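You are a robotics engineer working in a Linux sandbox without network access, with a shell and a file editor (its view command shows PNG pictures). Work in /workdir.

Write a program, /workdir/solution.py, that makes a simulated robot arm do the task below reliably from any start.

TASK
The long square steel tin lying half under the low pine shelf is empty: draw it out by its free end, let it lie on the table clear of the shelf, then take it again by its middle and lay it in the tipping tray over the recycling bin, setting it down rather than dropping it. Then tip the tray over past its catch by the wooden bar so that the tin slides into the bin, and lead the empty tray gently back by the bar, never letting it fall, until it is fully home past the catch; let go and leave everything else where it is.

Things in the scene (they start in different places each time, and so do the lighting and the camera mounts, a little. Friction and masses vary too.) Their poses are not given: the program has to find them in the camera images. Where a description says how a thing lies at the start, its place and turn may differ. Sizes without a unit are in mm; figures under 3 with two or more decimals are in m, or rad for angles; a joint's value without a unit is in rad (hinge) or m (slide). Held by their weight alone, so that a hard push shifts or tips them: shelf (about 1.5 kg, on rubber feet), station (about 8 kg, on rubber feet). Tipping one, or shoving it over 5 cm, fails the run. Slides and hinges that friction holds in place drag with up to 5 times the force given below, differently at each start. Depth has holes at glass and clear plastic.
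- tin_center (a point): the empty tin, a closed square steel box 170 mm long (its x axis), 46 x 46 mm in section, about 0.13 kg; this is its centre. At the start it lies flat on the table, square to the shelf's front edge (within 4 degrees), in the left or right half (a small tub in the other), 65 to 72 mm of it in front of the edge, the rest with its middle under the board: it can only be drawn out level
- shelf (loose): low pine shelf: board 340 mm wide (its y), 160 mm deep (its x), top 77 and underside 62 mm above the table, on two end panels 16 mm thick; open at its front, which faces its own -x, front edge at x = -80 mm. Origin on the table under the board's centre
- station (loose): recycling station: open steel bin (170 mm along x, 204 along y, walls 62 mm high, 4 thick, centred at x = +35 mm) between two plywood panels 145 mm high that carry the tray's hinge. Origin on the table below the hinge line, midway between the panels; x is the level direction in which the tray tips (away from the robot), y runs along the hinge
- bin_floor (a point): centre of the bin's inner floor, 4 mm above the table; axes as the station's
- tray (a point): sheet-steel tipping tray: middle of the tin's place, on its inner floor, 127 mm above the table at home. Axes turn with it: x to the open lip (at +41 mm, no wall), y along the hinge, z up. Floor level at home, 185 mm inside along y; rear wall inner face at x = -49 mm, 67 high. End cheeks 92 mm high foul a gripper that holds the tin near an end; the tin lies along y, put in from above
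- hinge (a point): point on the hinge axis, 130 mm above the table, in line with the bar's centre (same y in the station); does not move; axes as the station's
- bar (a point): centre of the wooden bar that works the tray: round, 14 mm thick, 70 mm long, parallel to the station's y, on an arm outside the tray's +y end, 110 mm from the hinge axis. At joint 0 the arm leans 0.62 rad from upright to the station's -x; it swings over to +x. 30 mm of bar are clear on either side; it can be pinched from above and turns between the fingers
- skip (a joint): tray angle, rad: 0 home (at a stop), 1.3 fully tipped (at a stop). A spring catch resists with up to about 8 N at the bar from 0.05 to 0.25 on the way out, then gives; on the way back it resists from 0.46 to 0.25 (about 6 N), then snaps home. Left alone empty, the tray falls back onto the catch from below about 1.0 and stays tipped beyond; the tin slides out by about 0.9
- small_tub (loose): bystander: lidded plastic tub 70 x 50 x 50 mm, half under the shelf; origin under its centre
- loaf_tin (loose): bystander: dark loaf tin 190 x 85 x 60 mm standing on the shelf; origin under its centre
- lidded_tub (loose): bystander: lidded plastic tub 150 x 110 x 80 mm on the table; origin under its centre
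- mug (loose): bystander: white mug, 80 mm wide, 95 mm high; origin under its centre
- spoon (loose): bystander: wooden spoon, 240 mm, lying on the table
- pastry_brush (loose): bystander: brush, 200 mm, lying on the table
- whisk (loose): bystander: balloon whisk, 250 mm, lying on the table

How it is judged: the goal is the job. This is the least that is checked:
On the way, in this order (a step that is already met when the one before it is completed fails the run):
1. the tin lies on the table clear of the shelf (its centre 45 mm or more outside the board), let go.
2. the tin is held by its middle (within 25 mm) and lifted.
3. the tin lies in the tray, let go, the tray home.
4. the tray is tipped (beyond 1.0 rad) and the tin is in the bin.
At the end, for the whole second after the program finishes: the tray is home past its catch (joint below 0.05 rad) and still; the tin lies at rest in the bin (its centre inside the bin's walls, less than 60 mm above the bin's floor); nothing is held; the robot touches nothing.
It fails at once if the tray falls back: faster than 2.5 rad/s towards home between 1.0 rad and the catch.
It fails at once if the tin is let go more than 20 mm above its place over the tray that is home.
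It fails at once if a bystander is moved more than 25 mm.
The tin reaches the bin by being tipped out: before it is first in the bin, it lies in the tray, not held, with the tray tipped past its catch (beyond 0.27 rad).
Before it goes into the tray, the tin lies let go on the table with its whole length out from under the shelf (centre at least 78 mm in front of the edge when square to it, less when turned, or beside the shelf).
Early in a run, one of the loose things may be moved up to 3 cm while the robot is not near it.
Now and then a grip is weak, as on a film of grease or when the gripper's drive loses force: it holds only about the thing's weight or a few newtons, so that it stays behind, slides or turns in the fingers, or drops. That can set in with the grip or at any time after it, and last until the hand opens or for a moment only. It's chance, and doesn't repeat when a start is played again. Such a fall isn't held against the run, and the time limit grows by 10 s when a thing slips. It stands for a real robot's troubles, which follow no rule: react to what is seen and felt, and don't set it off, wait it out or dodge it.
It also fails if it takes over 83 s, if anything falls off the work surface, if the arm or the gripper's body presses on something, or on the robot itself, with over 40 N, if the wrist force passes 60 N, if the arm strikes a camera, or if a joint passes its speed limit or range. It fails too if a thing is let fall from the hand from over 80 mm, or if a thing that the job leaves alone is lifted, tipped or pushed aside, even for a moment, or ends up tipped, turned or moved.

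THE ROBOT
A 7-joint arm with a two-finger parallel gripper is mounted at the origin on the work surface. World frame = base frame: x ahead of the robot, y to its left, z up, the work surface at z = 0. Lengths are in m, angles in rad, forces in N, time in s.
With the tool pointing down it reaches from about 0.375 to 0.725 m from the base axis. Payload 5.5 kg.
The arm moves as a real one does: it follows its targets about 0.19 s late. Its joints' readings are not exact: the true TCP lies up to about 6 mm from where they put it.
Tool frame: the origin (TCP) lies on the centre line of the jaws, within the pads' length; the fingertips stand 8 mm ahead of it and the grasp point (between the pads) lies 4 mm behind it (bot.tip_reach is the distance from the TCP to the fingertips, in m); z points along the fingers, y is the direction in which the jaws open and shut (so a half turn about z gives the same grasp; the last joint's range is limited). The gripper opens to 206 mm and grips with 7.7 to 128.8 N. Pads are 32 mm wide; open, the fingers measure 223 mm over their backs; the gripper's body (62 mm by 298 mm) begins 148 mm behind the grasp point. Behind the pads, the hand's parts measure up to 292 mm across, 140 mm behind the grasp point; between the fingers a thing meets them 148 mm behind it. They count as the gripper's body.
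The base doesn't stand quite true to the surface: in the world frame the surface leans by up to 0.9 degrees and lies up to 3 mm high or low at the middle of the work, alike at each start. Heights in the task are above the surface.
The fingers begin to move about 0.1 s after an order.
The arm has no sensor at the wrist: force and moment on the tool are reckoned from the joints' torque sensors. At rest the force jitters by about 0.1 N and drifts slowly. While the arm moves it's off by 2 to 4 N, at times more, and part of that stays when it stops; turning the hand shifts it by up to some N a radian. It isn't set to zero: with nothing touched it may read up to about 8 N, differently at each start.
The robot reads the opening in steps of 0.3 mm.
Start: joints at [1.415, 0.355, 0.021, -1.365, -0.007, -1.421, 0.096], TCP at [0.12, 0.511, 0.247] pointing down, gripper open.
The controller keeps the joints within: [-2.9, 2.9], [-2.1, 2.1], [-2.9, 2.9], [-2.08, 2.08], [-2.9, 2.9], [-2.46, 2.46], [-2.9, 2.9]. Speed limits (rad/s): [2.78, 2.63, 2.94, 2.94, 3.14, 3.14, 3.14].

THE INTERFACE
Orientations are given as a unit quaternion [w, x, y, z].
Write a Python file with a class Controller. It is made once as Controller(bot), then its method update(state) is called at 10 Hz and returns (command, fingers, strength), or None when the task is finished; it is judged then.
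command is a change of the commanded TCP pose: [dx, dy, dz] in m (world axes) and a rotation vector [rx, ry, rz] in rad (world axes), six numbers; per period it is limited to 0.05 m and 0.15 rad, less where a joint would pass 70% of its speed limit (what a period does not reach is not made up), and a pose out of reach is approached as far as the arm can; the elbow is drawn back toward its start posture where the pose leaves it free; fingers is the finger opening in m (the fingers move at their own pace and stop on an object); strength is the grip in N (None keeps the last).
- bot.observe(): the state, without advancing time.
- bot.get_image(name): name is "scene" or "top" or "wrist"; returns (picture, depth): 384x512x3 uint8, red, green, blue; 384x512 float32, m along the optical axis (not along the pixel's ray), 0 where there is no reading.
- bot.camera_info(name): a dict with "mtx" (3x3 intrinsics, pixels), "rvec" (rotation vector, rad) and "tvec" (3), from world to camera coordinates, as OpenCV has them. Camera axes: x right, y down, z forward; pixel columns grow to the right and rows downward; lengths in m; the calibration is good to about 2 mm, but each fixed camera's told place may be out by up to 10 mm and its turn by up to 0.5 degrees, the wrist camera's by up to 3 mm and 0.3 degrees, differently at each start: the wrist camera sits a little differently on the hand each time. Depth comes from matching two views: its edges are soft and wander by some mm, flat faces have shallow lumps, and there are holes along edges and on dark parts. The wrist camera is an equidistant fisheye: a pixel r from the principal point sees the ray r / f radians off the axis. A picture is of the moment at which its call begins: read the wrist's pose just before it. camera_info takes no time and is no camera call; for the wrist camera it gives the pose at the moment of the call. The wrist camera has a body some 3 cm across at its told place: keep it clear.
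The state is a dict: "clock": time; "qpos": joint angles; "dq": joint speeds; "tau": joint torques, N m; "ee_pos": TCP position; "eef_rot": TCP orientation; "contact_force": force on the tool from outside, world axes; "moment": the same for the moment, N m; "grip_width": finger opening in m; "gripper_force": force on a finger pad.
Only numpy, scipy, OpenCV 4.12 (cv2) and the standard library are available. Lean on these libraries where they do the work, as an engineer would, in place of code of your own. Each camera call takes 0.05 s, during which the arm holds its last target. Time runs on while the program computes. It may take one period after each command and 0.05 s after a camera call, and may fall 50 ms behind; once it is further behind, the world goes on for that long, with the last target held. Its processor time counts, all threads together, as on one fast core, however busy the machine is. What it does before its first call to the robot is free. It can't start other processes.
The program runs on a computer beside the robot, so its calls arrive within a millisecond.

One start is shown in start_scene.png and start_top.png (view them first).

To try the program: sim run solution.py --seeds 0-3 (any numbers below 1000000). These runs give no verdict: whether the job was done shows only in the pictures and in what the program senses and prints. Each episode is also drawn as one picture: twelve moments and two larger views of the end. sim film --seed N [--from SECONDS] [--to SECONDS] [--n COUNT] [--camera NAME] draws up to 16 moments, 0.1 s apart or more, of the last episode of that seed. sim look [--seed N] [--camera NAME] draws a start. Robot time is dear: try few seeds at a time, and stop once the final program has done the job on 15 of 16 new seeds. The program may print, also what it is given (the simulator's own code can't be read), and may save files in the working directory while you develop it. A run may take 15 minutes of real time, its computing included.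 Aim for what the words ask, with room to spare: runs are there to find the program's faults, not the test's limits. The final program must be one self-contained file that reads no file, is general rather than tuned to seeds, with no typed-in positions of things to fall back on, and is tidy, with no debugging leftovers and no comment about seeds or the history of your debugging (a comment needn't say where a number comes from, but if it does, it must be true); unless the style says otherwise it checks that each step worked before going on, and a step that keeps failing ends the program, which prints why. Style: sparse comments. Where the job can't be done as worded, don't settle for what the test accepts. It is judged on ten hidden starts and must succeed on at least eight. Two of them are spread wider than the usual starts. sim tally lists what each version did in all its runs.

View /workdir/start_scene.png

View /workdir/start_top.png

```bash
cd /workdir; ls -la; sim --help; sim run --help; sim film --help; sim look --help; nproc; python3 -c "import matplotlib; print(matplotlib.__version__)"
```

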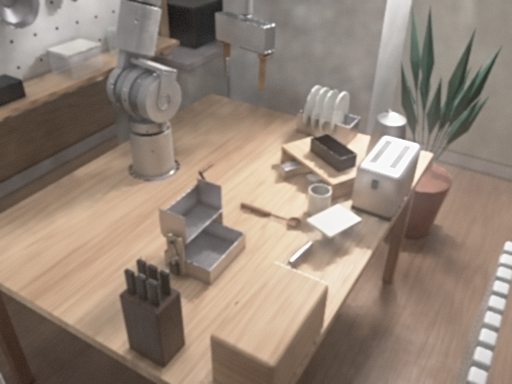

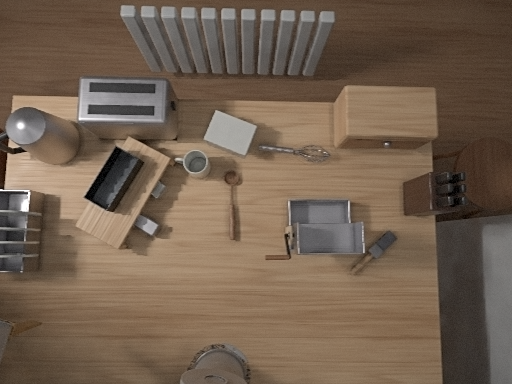

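```text
total 528
drwxr-xr-x  3 agent agent   4096 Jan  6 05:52 .
drwxr-xr-x 23 root  root    4096 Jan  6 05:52 ..
drwxr-xr-x  2 agent agent   4096 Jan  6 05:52 pics
-rw-r--r--  1 agent agent 257305 Jan  1  1970 start_scene.png
-rw-r--r--  1 agent agent 268813 Jan  1  1970 start_top.png
usage: sim [-h] {run,look,film,tally} ...

positional arguments:
  {run,look,film,tally}

options:
  -h, --help            show this help message and exit
usage: sim run [-h] [--seeds SEEDS] [--film] program

positional arguments:
  program

options:
  -h, --help     show this help message and exit
  --seeds SEEDS
  --film
usage: sim film [-h] [--seed SEED] [--from START] [--to STOP] [--n N]
                [--camera CAMERA]

options:
  -h, --help       show this help message and exit
  --seed SEED
  --from START
  --to STOP
  --n N
  --camera CAMERA
usage: sim look [-h] [--seed SEED] [--camera CAMERA]

options:
  -h, --help       show this help message and exit
  --seed SEED
  --camera CAMERA
4
Traceback (most recent call last):
  File "<string>", line 1, in <module>
    import matplotlib; print(matplotlib.__version__)
    ^^^^^^^^^^^^^^^^^
ModuleNotFoundError: No module named 'matplotlib'
```

```bash
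cd /workdir; mkdir -p data; cat > probe.py <<'E'
import numpy as np, pickle, time, os
class Controller:
    def __init__(s, bot):
        s.bot=bot; s.n=0
        print([a for a in dir(bot) if not a.startswith('_')], bot.tip_reach)
    def update(s, st):
        d={'state':st}
        for c in ('scene','top','wrist'):
            d[c]=(s.bot.get_image(c), s.bot.camera_info(c))
        k=len([f for f in os.listdir('/workdir/data') if f.startswith('p')])
        pickle.dump(d,open(f'/workdir/data/p{k}.pkl','wb'))
        print(k, st)
        for c in ('scene','top','wrist'): print(c,d[c][1])
        return None
E
sim run probe.py --seeds 0-0; ls pics data; python3 -c "import sys,numpy,scipy,cv2;print(sys.version,numpy.__version__,scipy.__version__,cv2.__version__)"; sim tally
```

```text
seed 0: ran (1.45 s)
  peaks (forces smoothed over 0.04 s; joint_speed as a share of its limit): {'wrist_N': 0.05, 'joint_speed': 0.0}
  printed:
    ['PlanningError', 'camera_info', 'get_image', 'observe', 'tip_reach'] 0.008
    0 {'clock': 0.0, 'qpos': array([ 1.41550035,  0.35517288,  0.02126023, -1.36592997, -0.00733385,
           -1.42150244,  0.09550247]), 'dq': array([-7.81170657e-04, -3.18946961e-04, -6.28634213e-04,  6.75972722e-05,
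            3.66840734e-04,  9.73225481e-04,  2.05290819e-04]), 'tau': array([  0.66916195, -65.331088  ,  -3.12133014,  29.0628571 ,
            -1.5877281 ,  -0.7424294 ,  -0.11797652]), 'ee_pos': array([0.11943676, 0.51085315, 0.24610222]), 'eef_rot': array([ 2.73033522e-04,  7.83501903e-01,  6.21389205e-01, -3.85925122e-04]), 'contact_force': array([ 1.85640634,  1.8764804 , -3.03520039]), 'moment': array([ 0.25048578, -0.44945368, -0.12556078]), 'gripper_force': 0.0, 'grip_width': 0.205457}
    scene {'mtx': array([[491.06244936,   0.        , 260.77528093],
           [  0.        , 491.06244936, 194.40738416],
           [  0.        ,   0.        ,   1.        ]]), 'rvec': array([ 2.13196068,  0.54175539, -0.28546427]), 'tvec': array([-0.47152225, -0.09100942,  2.02309982])}
    top {'mtx': array([[373.1007833 ,   0.        , 258.88058532],
           [  0.        , 373.1007833 , 196.56004905],
           [  0.        ,   0.        ,   1.        ]]), 'rvec': array([ 2.13412493, -2.15494441,  0.17189374]), 'tvec': array([-0.1126324 ,  0.62318747,  1.19402902])}
    wrist {'mtx': array([[297.31863964,   0.        , 257.66223059],
           [  0.        , 297.31863964, 192.1877448 ],
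           [  0.        ,   0.        ,   1.        ]]), 'rvec': array([-2.91705628,  0.33759896,  0.03519967]), 'tvec': array([0.0196019 , 0.48643314, 0.60649092])}
1 run
data:
p0.pkl

pics:
3.13.15 (main, Aug  5 2026, 12:25:43) [GCC 15.3.0] 2.3.5 1.16.1 4.12.0
version 1, probe.py: 1 runs, on seeds 0; peak wrist force 0 N, highest fall 0 mm, largest shift of a thing to be left alone 0 mm
The program as it stands hasn't run.
```

```bash
cd /workdir; sim run probe.py --seeds 1-7 | grep seed; cat > v.py <<'E'
import pickle,cv2,numpy as np,sys
R=[]
for k in range(8):
    d=pickle.load(open(f'data/p{k}.pkl','rb'))
    R.append(d)
    for c in ('scene','top','wrist'):
        i=d[c][1]; Rm=cv2.Rodrigues(i['rvec'])[0]; print(k,c,np.round(-Rm.T@i['tvec'],3),np.round(Rm[2],3),i['mtx'][0,0].round(1))
for c in ('scene','top','wrist'):
    im=[d[c][0][0][...,::-1] for d in R]
    cv2.imwrite(f'pics/all_{c}.png',np.vstack([np.hstack(im[:3]),np.hstack(im[3:6]),np.hstack(im[6:8]+[im[0]*0])]))
E
python3 v.py
```

View /workdir/pics/all_top.png

View /workdir/pics/all_scene.png

View /workdir/pics/all_wrist.png

```text
seed 1: ran (1.45 s)
seed 2: ran (1.45 s)
seed 3: ran (1.45 s)
seed 4: ran (1.45 s)
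seed 5: ran (1.45 s)
seed 6: ran (1.45 s)
seed 7: ran (1.45 s)
0 scene [ 1.234 -1.269  1.09 ] [-0.393  0.716 -0.577] 491.1
0 top [ 0.432 -0.11   1.276] [ 0.153 -0.007 -0.988] 373.1
0 wrist [0.118 0.589 0.494] [-0.047 -0.199 -0.979] 297.3
1 scene [ 1.252 -1.26   1.072] [-0.401  0.712 -0.577] 491.1
1 top [ 0.425 -0.082  1.303] [ 0.159 -0.028 -0.987] 373.1
1 wrist [0.118 0.589 0.494] [-0.047 -0.199 -0.979] 297.3
2 scene [ 1.25  -1.251  1.077] [-0.414  0.713 -0.566] 491.1
2 top [ 0.412 -0.111  1.295] [ 0.163  0.012 -0.986] 373.1
2 wrist [0.118 0.589 0.494] [-0.047 -0.199 -0.979] 297.3
3 scene [ 1.253 -1.275  1.074] [-0.399  0.709 -0.581] 491.1
3 top [ 0.437 -0.099  1.304] [ 0.127  0.004 -0.992] 373.1
3 wrist [0.118 0.589 0.494] [-0.047 -0.199 -0.979] 297.3
4 scene [ 1.239 -1.29   1.048] [-0.394  0.731 -0.557] 491.1
4 top [ 0.41  -0.098  1.294] [ 0.162 -0.001 -0.987] 373.1
4 wrist [0.118 0.589 0.494] [-0.047 -0.199 -0.979] 297.3
5 scene [ 1.237 -1.272  1.082] [-0.394  0.719 -0.573] 491.1
5 top [ 0.447 -0.112  1.29 ] [ 0.139 -0.007 -0.99 ] 373.1
5 wrist [0.118 0.589 0.494] [-0.047 -0.199 -0.979] 297.3
6 scene [ 1.242 -1.279  1.075] [-0.392  0.721 -0.571] 491.1
6 top [ 0.422 -0.087  1.284] [ 0.149 -0.024 -0.988] 373.1
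6 wrist [0.118 0.589 0.494] [-0.047 -0.199 -0.979] 297.3
7 scene [ 1.227 -1.284  1.049] [-0.389  0.728 -0.564] 491.1
7 top [ 0.406 -0.109  1.279] [ 0.169  0.013 -0.986] 373.1
7 wrist [0.118 0.589 0.494] [-0.047 -0.199 -0.979] 297.3
```

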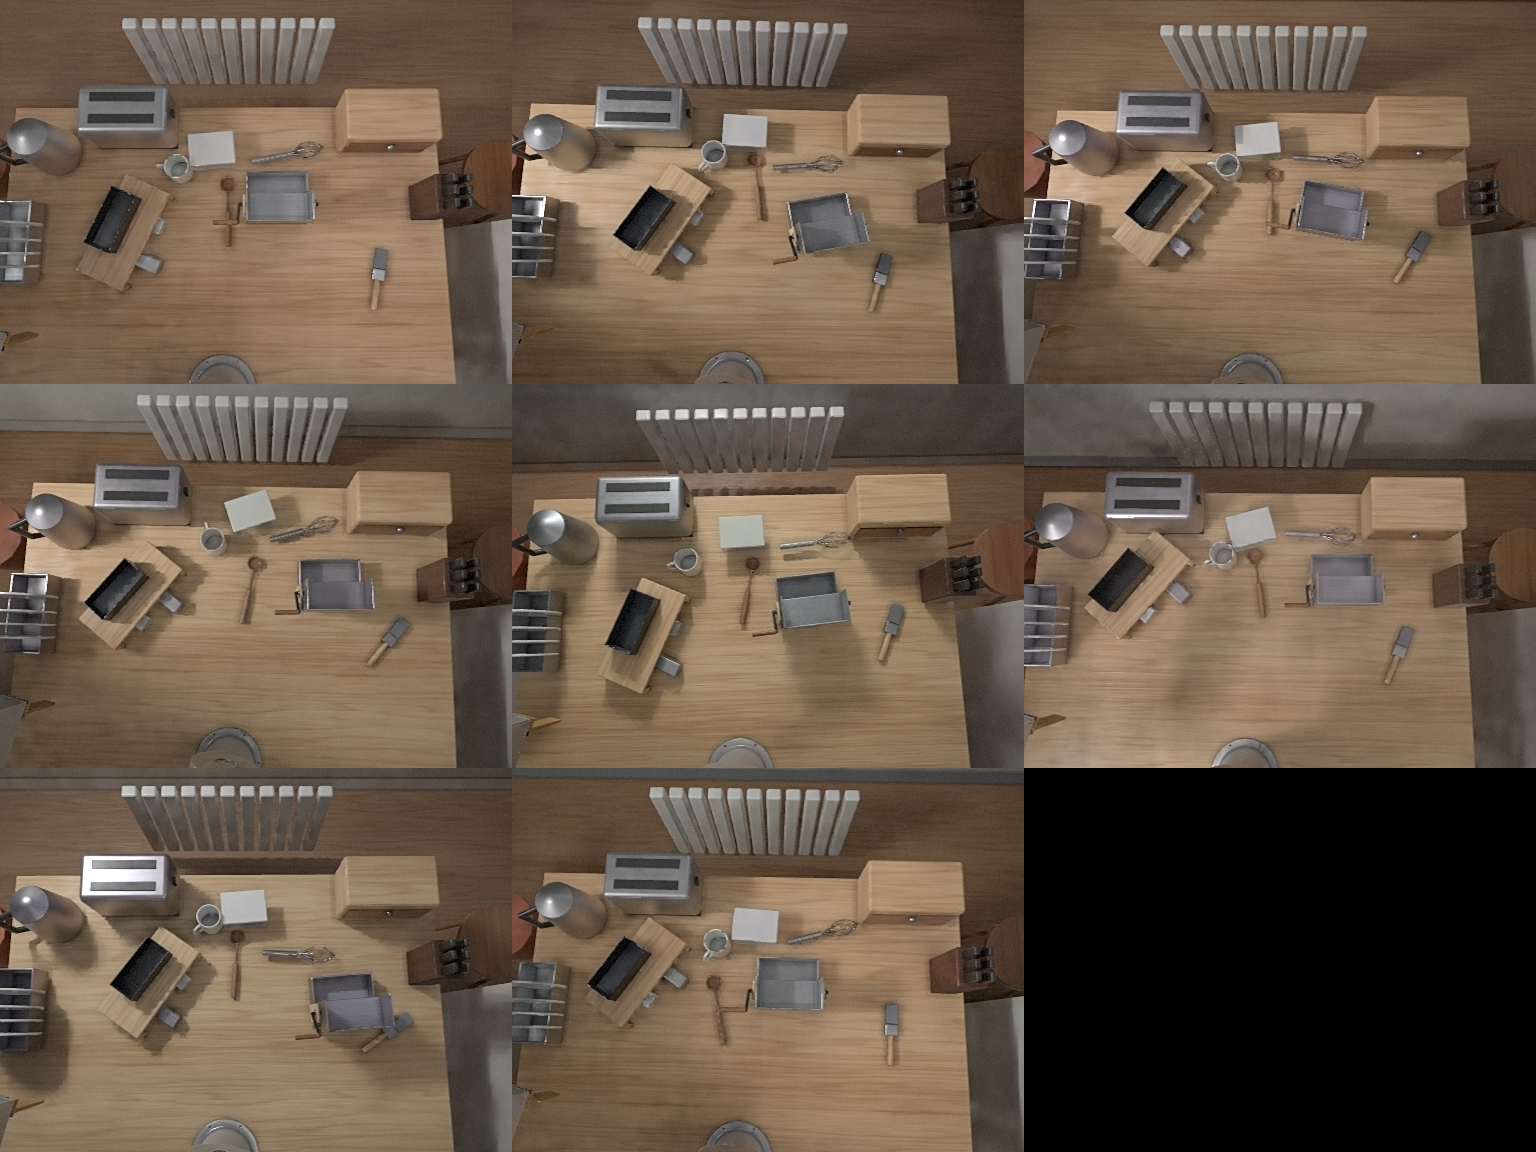

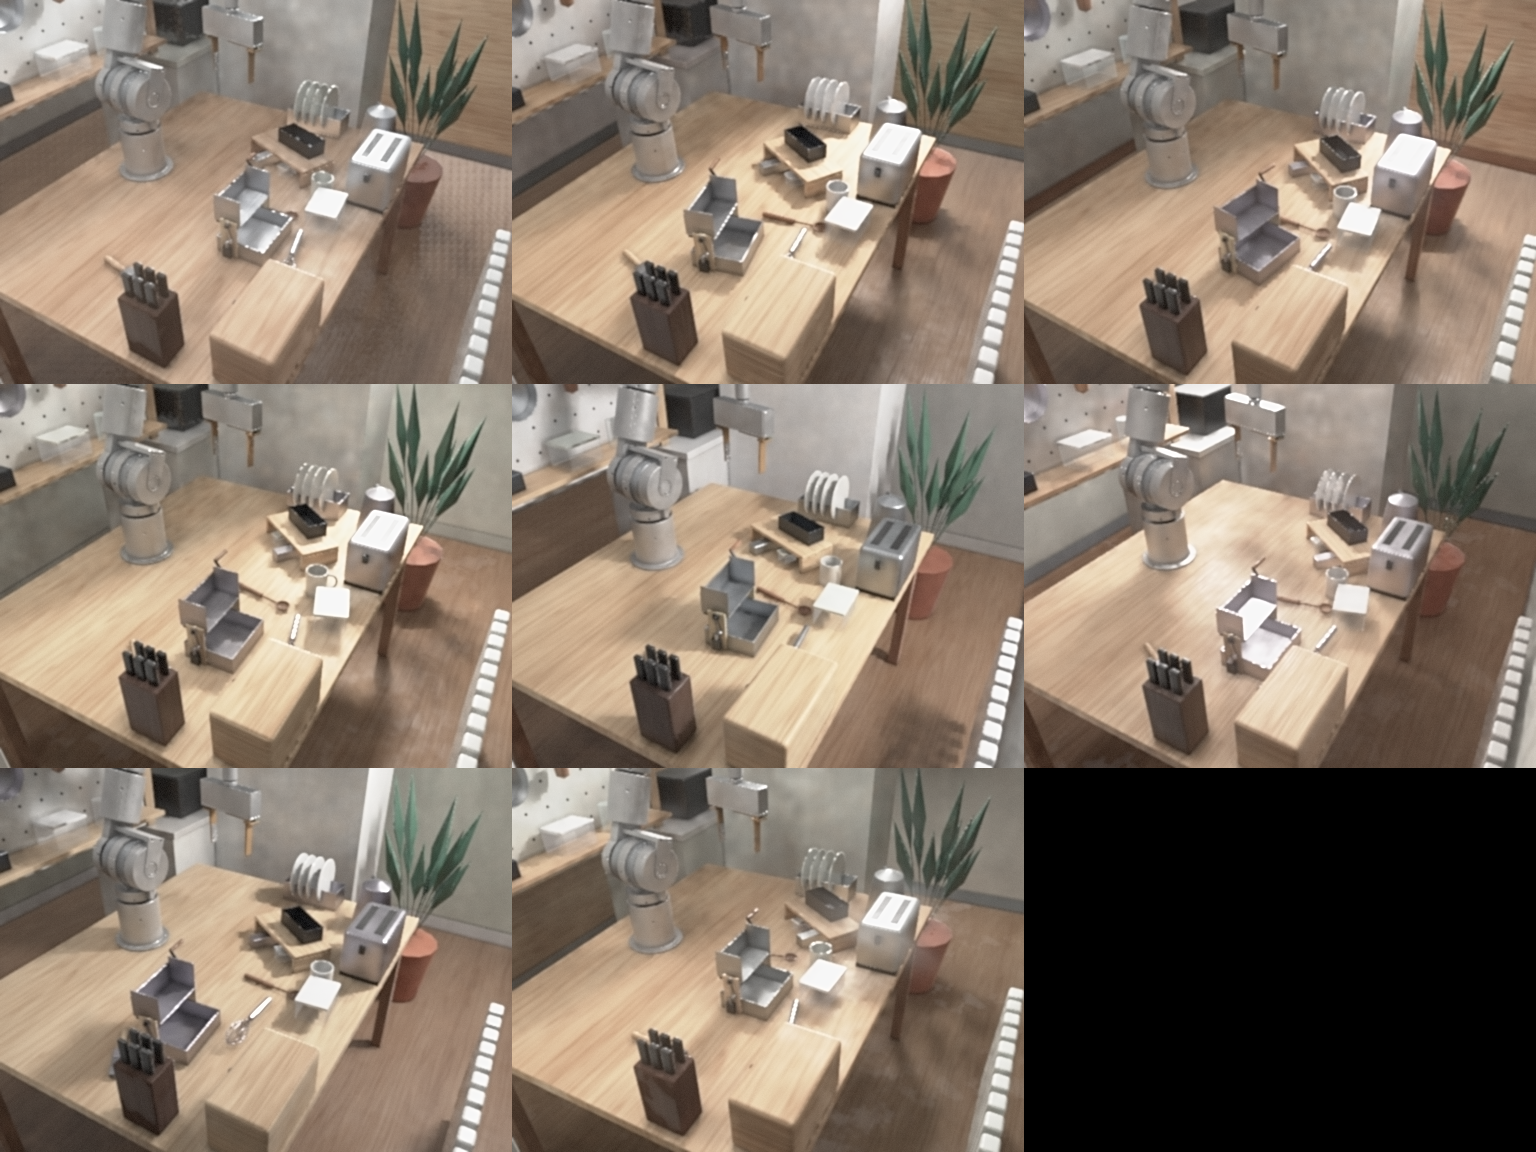

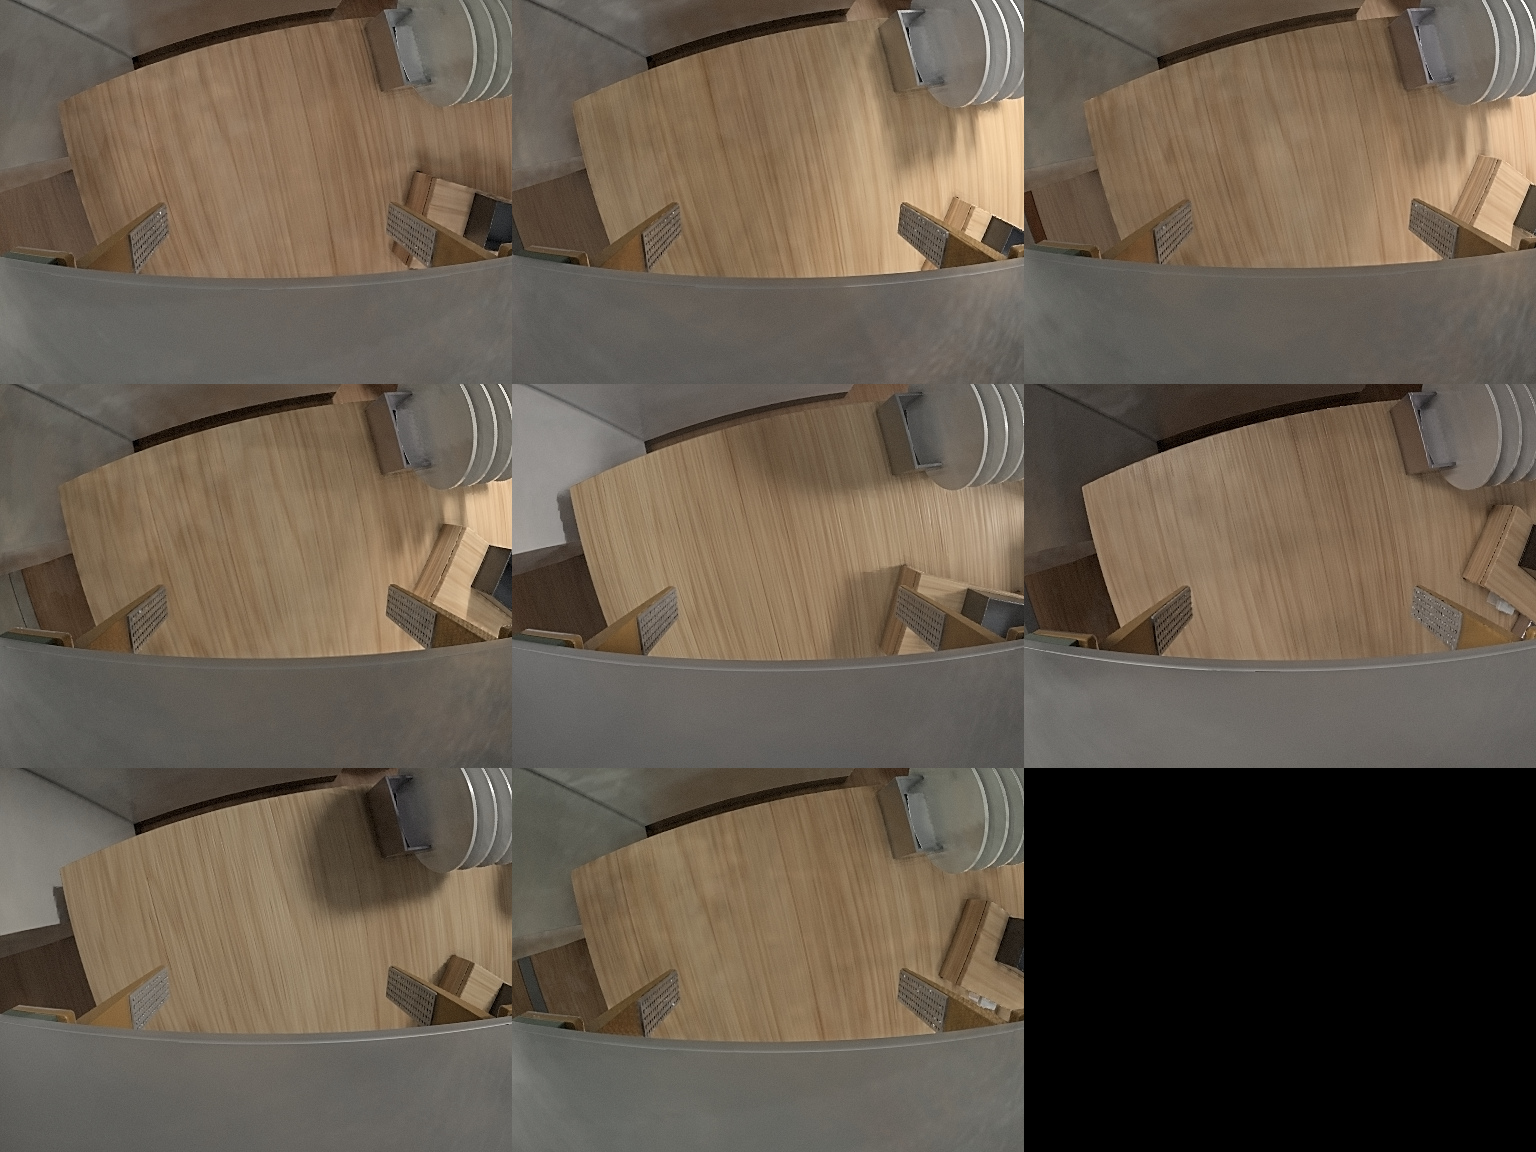

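```bash
cd /workdir; cat > lib.py <<'E'
import pickle,cv2,numpy as np
def cloud(img,dep,info,fish):
    K=info['mtx'];R=cv2.Rodrigues(np.asarray(info['rvec']))[0];t=np.asarray(info['tvec'])
    v,u=np.mgrid[:384,:512]
    x=(u-K[0,2])/K[0,0];y=(v-K[1,2])/K[1,1]
    if fish:
        r=np.hypot(x,y)+1e-9;s=np.tan(np.minimum(r,1.45))/r;x=x*s;y=y*s
    P=np.stack([x*dep,y*dep,dep],-1)
    return (P-t)@R, dep>0
def hm(P,m,x0,x1,y0,y1,res,zmax=.25,col=None,rad=0):
    p=P[m];H=int((x1-x0)/res);W=int((y1-y0)/res)
    im=np.zeros((H,W,3),np.uint8)
    c=cv2.applyColorMap(np.clip((p[:,2]+.01)/(zmax+.01)*255,0,255).astype(np.uint8)[:,None],cv2.COLORMAP_TURBO)[:,0] if col is None else col[m][:,::-1]
    o=np.argsort(p[:,2]);p=p[o];c=c[o]
    for a in range(rad+1):
      for b in range(rad+1):
        i=((x1-p[:,0])/res).astype(int)+a;j=((y1-p[:,1])/res).astype(int)+b
        k=(i>=0)&(i<H)&(j>=0)&(j<W)&(p[:,2]<zmax+.1)
        im[i[k],j[k]]=c[k]
    return im
E
cat > v.py <<'E'
from lib import *
rows=[]
for k in (0,3,6):
    d=pickle.load(open(f'data/p{k}.pkl','rb'));r=[]
    for c in ('top','scene'):
        (im,dep),info=d[c];P,m=cloud(im,dep,info,False)
        r.append(hm(P,m,.15,.85,-.6,.6,.0014,rad=1))
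    rows.append(np.hstack(r))
cv2.imwrite('pics/hm.png',np.vstack(rows))
d=pickle.load(open('data/p3.pkl','rb'))
a=cv2.resize(d['top'][0][0][140:280,60:400,::-1],None,fx=4,fy=4,interpolation=cv2.INTER_CUBIC)
b=cv2.resize(d['scene'][0][0][110:300,160:400,::-1],None,fx=5.666666,fy=5.666666,interpolation=cv2.INTER_CUBIC)
cv2.imwrite('pics/z.png',np.vstack([a,b]))
E
python3 v.py
```

View /workdir/pics/hm.png

View /workdir/pics/z.png

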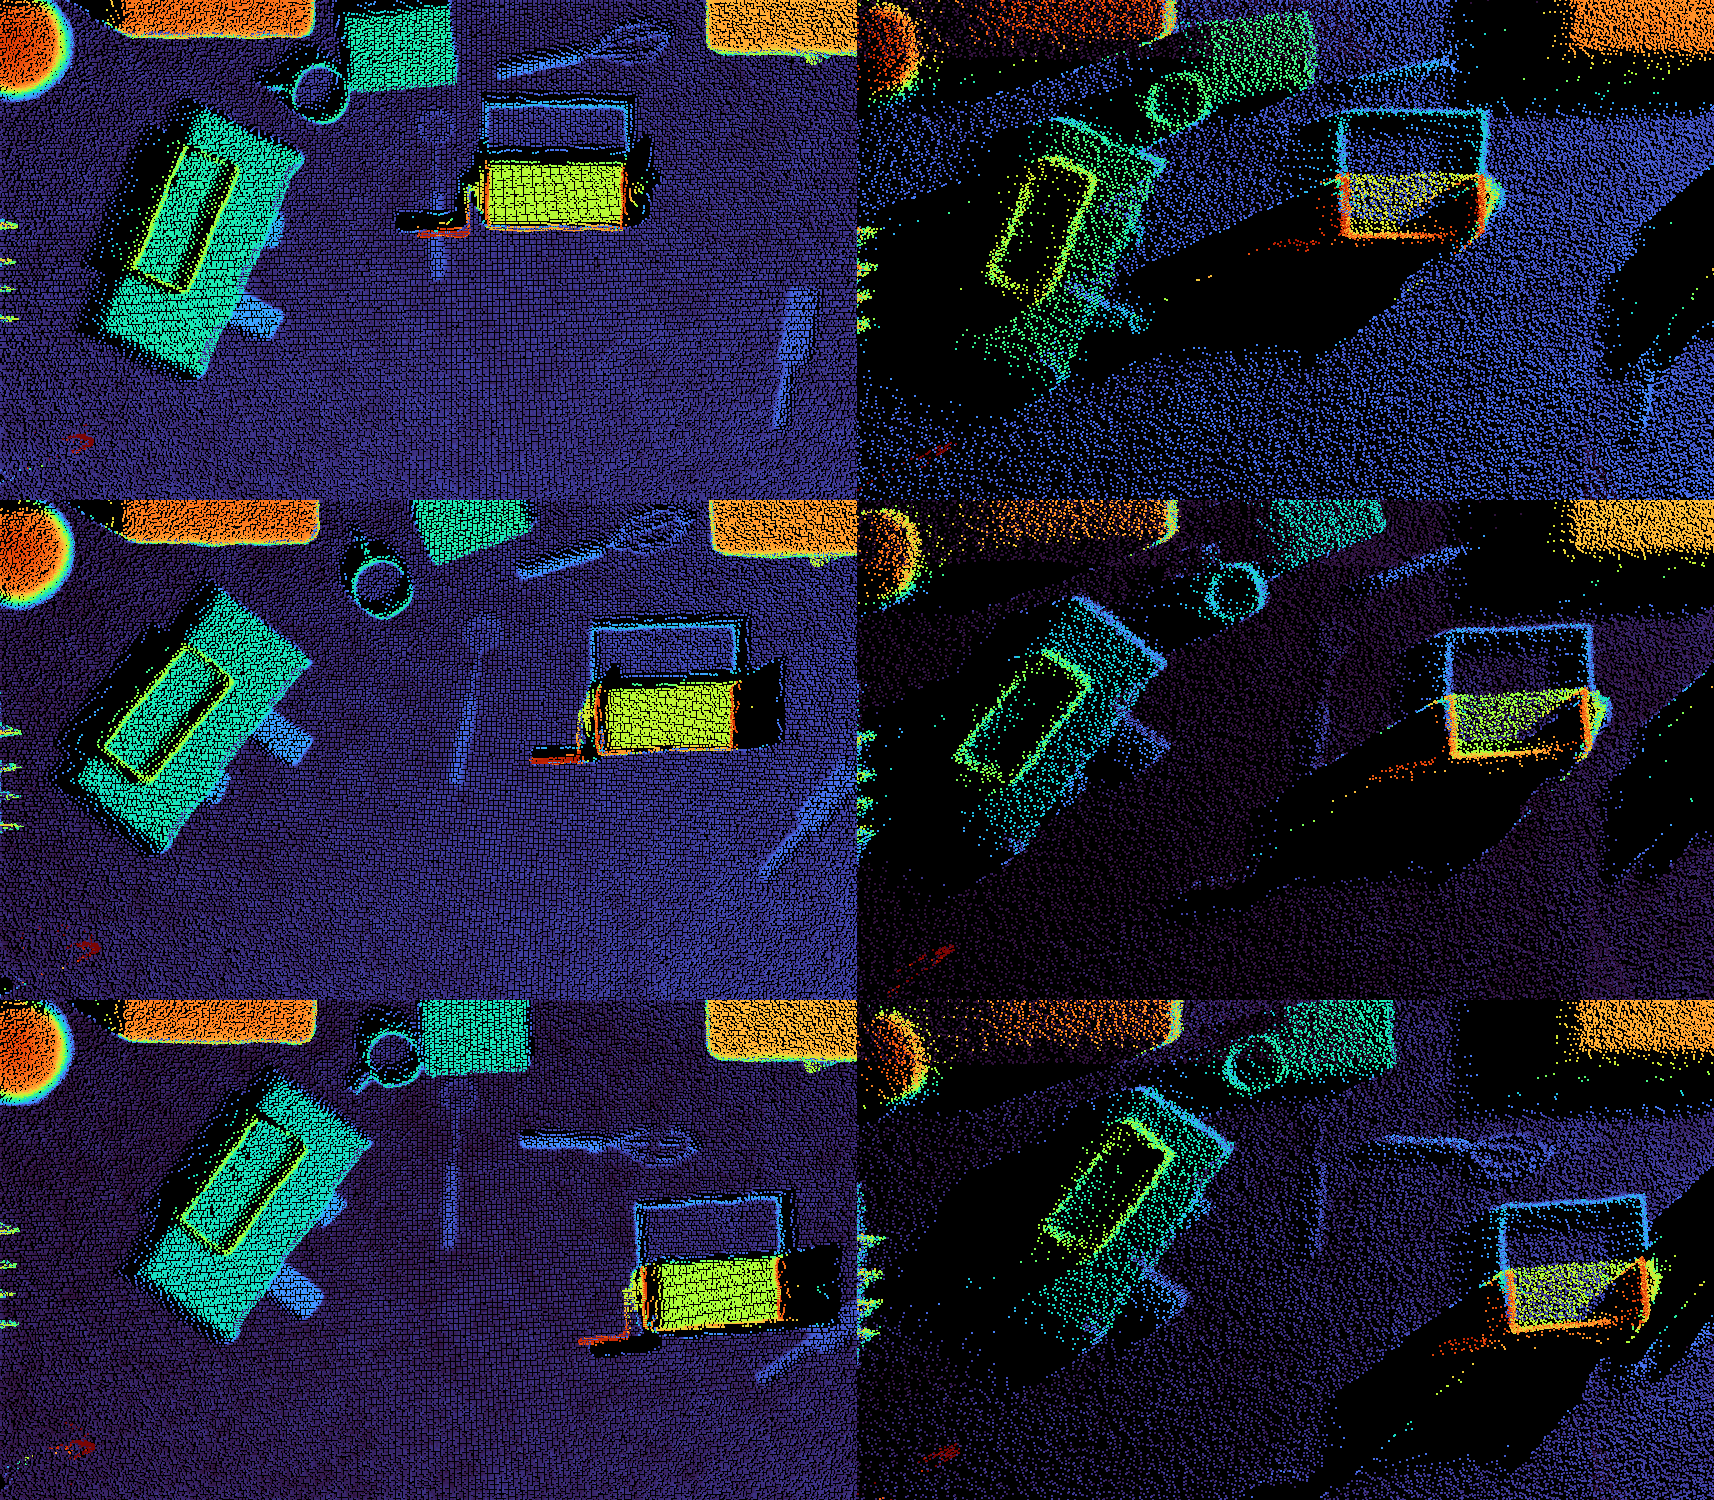

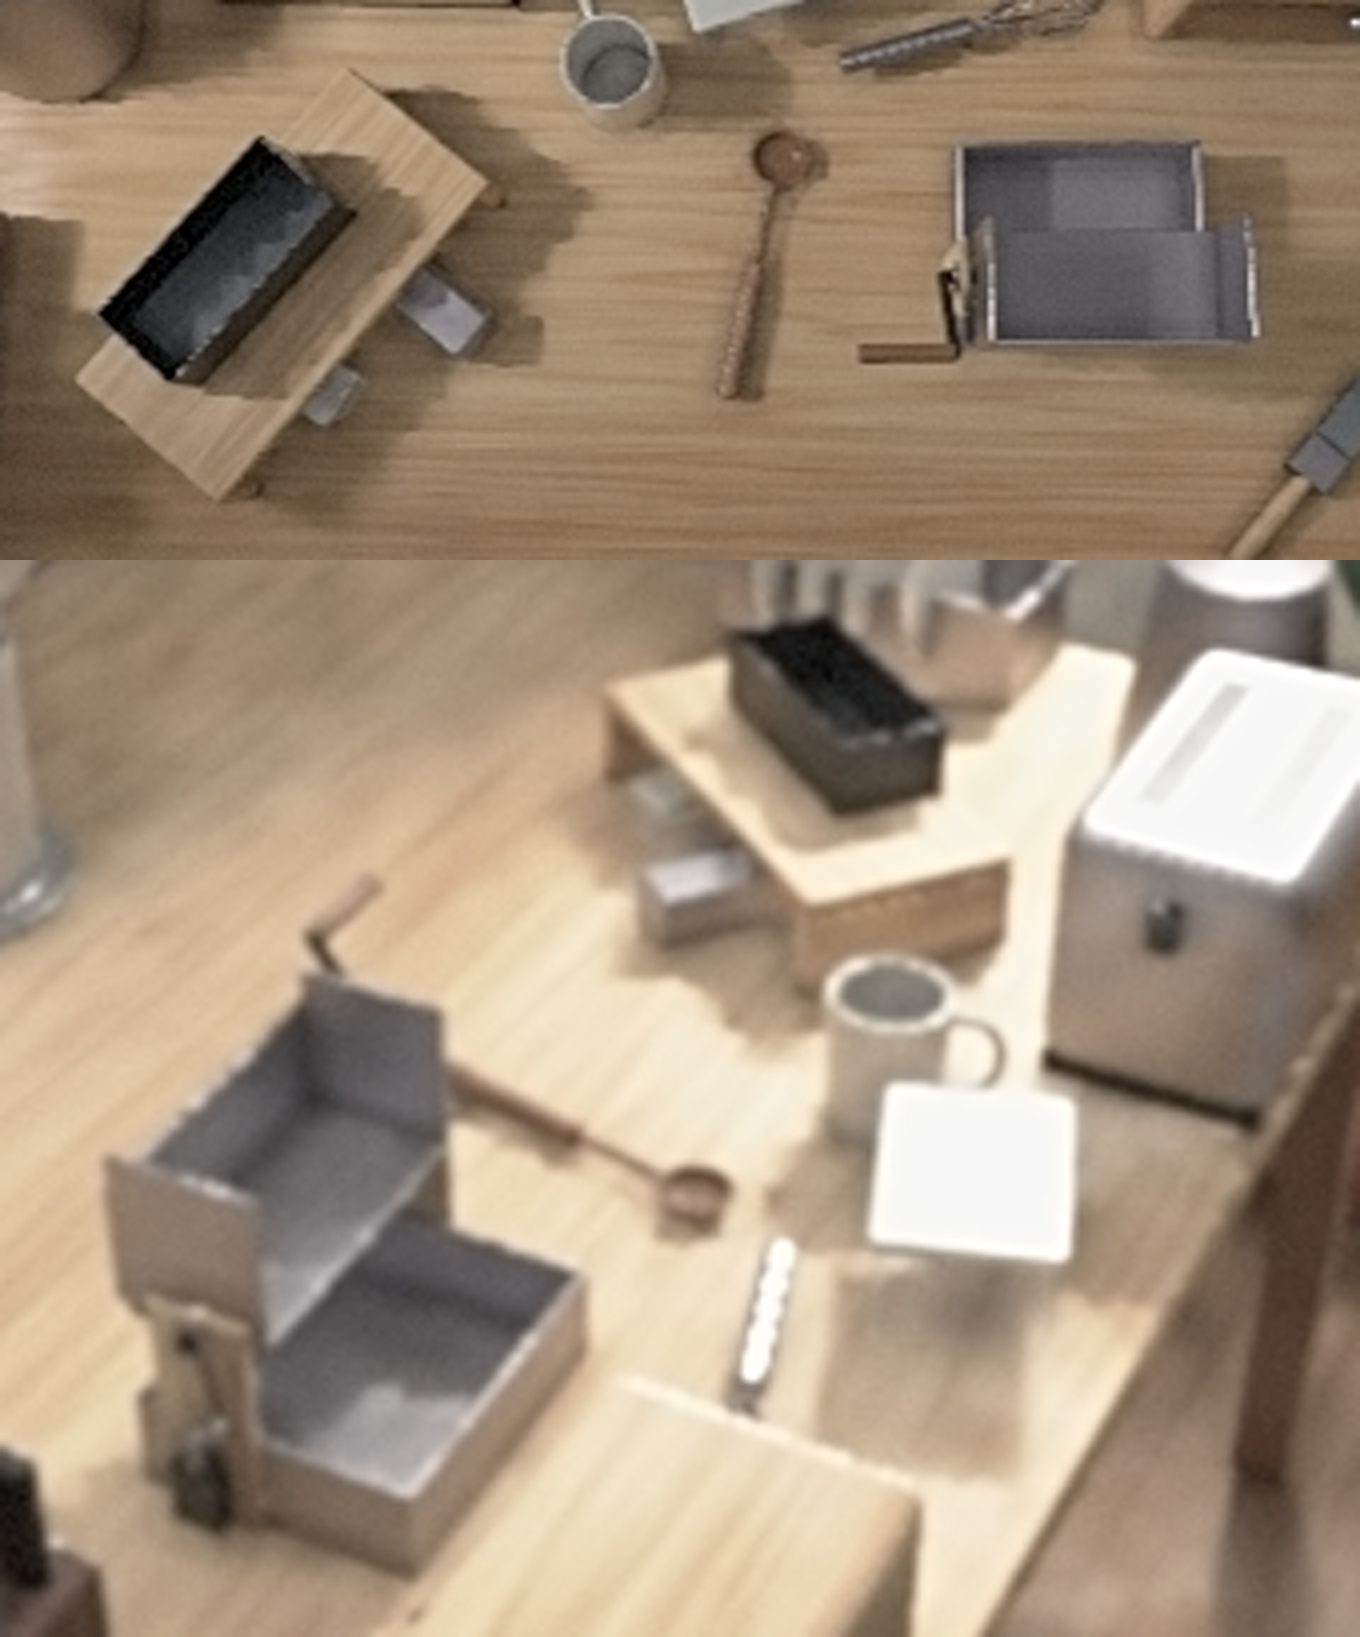

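```bash
cd /workdir; cat > per.py <<'E'
import cv2, numpy as np
from lib import cloud
def table_plane(P):
    p=P[(np.abs(P[:,2])<0.04)&(np.hypot(P[:,0],P[:,1])<0.85)&(P[:,0]>0.1)][::7]
    A=np.c_[p[:,:2],np.ones(len(p))]
    c=np.array([0,0,np.median(p[:,2])])
    for tol in (0.02,0.008,0.004,0.003):
        k=np.abs(A@c-p[:,2])<tol
        c=np.linalg.lstsq(A[k],p[k,2],rcond=None)[0]
    return c,np.std((A@c-p[:,2])[k])
RES=.004;X0,Y0=.1,-.7;NX,NY=200,350
def raster(p):
    i=((p[:,0]-X0)/RES).astype(int);j=((p[:,1]-Y0)/RES).astype(int)
    k=(i>=0)&(i<NX)&(j>=0)&(j<NY)
    g=np.zeros((NX,NY),np.float32);g[i[k],j[k]]=1
    return g
def search(layers,yaws,size):
    n=int(size/RES);a,b=np.mgrid[-n:n+1,-n:n+1]*RES
    best=(-1e9,)
    for yaw in yaws:
        u=a*np.cos(yaw)+b*np.sin(yaw);v=-a*np.sin(yaw)+b*np.cos(yaw)
        s=sum(cv2.filter2D(g,-1,f(u,v).astype(np.float32),borderType=cv2.BORDER_CONSTANT) for g,f in layers)
        i,j=np.unravel_index(s.argmax(),s.shape)
        if s[i,j]>best[0]:best=(s[i,j],X0+(i+.5)*RES,Y0+(j+.5)*RES,yaw)
    return best
box=lambda u,v,a,b,cu=0,cv=0:(np.abs(u-cu)<a)&(np.abs(v-cv)<b)
if __name__=='__main__':
  import pickle,time
  for k in range(8):
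    d=pickle.load(open(f'data/p{k}.pkl','rb'));(im,dep),info=d['top'];P,m=cloud(im,dep,info,False);P=P[m]
    c,s=table_plane(P);P[:,2]-=P[:,:2]@c[:2]+c[2]
    (im,dep),info=d['wrist'];W,m=cloud(im,dep,info,True);cw,sw=table_plane(W[m]+[.1,0,0])
    t=time.process_time()
    band=lambda z,w:raster(P[np.abs(P[:,2]-z)<w])
    sh=search([(band(.077,.008),lambda u,v:2.*box(u,v,.08,.17)-box(u,v,.1,.19))],np.arange(0,np.pi,.05),.22)
    tr=search([(band(.127,.006),lambda u,v:2.*box(u,v,.045,.092)-box(u,v,.065,.112))],np.arange(-1.5,1.5,.05),.14)
    print(k,c.round(4),s.round(4),cw.round(4),sw.round(4),np.round(sh,3),np.round(tr,3),time.process_time()-t)
    def loc(p,q):
        R=np.array([[np.cos(q[3]),-np.sin(q[3])],[np.sin(q[3]),np.cos(q[3])]]);return np.c_[(p[:,:2]-q[1:3])@R,p[:,2]]
    L=loc(P,sh);t=L[(np.abs(L[:,2]-.046)<.008)&(L[:,0]<-.125)&(L[:,0]>-.17)&(np.abs(L[:,1])<.17)];print('  tin',len(t),t.min(0).round(3),t.max(0).round(3))
    L=loc(P,tr);t=L[(np.abs(L[:,2]-.225)<.012)&(L[:,1]>.11)&(np.abs(L[:,0])<.1)&(np.abs(L[:,1])<.25)];print('  bar',len(t),t.min(0).round(3),t.max(0).round(3),np.median(t,0).round(3))
E
python3 per.py
```

```text
0 [-0.0032 -0.0024  0.0028] 0.0016 [ 0.0015  0.0048 -0.0011] 0.0009 [2.725e+03 5.100e-01 3.180e-01 1.150e+00] [ 8.88e+02  5.74e-01 -1.78e-01  0.00e+00] 0.59885814
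  tin 79 [-0.146  0.042  0.038] [-0.125  0.083  0.051]
  bar 71 [-0.056  0.123  0.213] [-0.044  0.188  0.229] [-0.051  0.154  0.224]
1 [ 0.0025 -0.0028  0.0048] 0.0016 [ 0.008   0.0044 -0.0063] 0.0009 [2.75e+03 5.46e-01 2.38e-01 1.00e+00] [ 8.84e+02  5.02e-01 -3.06e-01  2.00e-01] 0.5379358940000001
  tin 86 [-0.146  0.043  0.038] [-0.125  0.086  0.051]
  bar 49 [-0.055  0.135  0.214] [-0.048  0.199  0.23 ] [-0.052  0.17   0.223]
2 [-0.0044 -0.0038 -0.0056] 0.0016 [ 0.0047  0.0036 -0.0061] 0.0009 [2.661e+03 5.660e-01 3.020e-01 9.000e-01] [ 8.55e+02  5.38e-01 -2.50e-01 -1.50e-01] 0.546571304
  tin 82 [-0.146  0.04   0.038] [-0.125  0.083  0.051]
  bar 51 [-0.06   0.127  0.214] [-0.05   0.194  0.229] [-0.057  0.161  0.224]
3 [-0.0029 -0.0095  0.0024] 0.0016 [ 0.0033  0.0039 -0.0023] 0.0009 [2.624e+03 5.420e-01 3.300e-01 9.000e-01] [ 8.38e+02  5.46e-01 -3.42e-01  5.00e-02] 0.5344903050000003
  tin 95 [-0.15  -0.084  0.039] [-0.125 -0.039  0.051]
  bar 73 [-0.055  0.134  0.213] [-0.044  0.201  0.232] [-0.052  0.166  0.224]
4 [-0.0042  0.0034 -0.0035] 0.0016 [ 0.0044  0.0035 -0.0035] 0.0009 [2.674e+03 4.420e-01 3.220e-01 1.150e+00] [ 8.64e+02  5.06e-01 -2.30e-01  1.00e-01] 0.534211006
  tin 90 [-0.149  0.043  0.038] [-0.125  0.085  0.051]
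  bar 53 [-0.058  0.125  0.213] [-0.048  0.192  0.229] [-0.054  0.16   0.224]
5 [-0.0006 -0.0106  0.003 ] 0.0016 [ 0.004   0.0036 -0.0027] 0.0009 [2.586e+03 6.020e-01 3.540e-01 9.000e-01] [ 8.34e+02  5.82e-01 -3.26e-01  0.00e+00] 0.5327061860000004
  tin 72 [-0.145 -0.08   0.038] [-0.125 -0.04   0.051]
  bar 60 [-0.06   0.133  0.214] [-0.049  0.199  0.229] [-0.056  0.165  0.223]
6 [-0.0021 -0.0038 -0.0029] 0.0016 [ 0.0062  0.0048 -0.0076] 0.0009 [2.728e+03 5.580e-01 2.420e-01 9.500e-01] [ 8.51e+02  4.42e-01 -4.14e-01  1.00e-01] 0.5399370390000007
  tin 90 [-0.149  0.042  0.038] [-0.125  0.085  0.051]
  bar 69 [-0.053  0.113  0.213] [-0.004  0.21   0.23 ] [-0.048  0.167  0.224]
7 [ 0.005  -0.005  -0.0065] 0.0016 [ 0.0063  0.0016 -0.0041] 0.0009 [2.616e+03 5.780e-01 3.500e-01 1.000e+00] [ 8.91e+02  5.10e-01 -1.50e-01  0.00e+00] 0.5382225089999997
  tin 66 [-0.16  -0.167  0.038] [-0.125 -0.036  0.053]
  bar 64 [-0.059  0.124  0.215] [-0.049  0.189  0.231] [-0.054  0.152  0.223]
```

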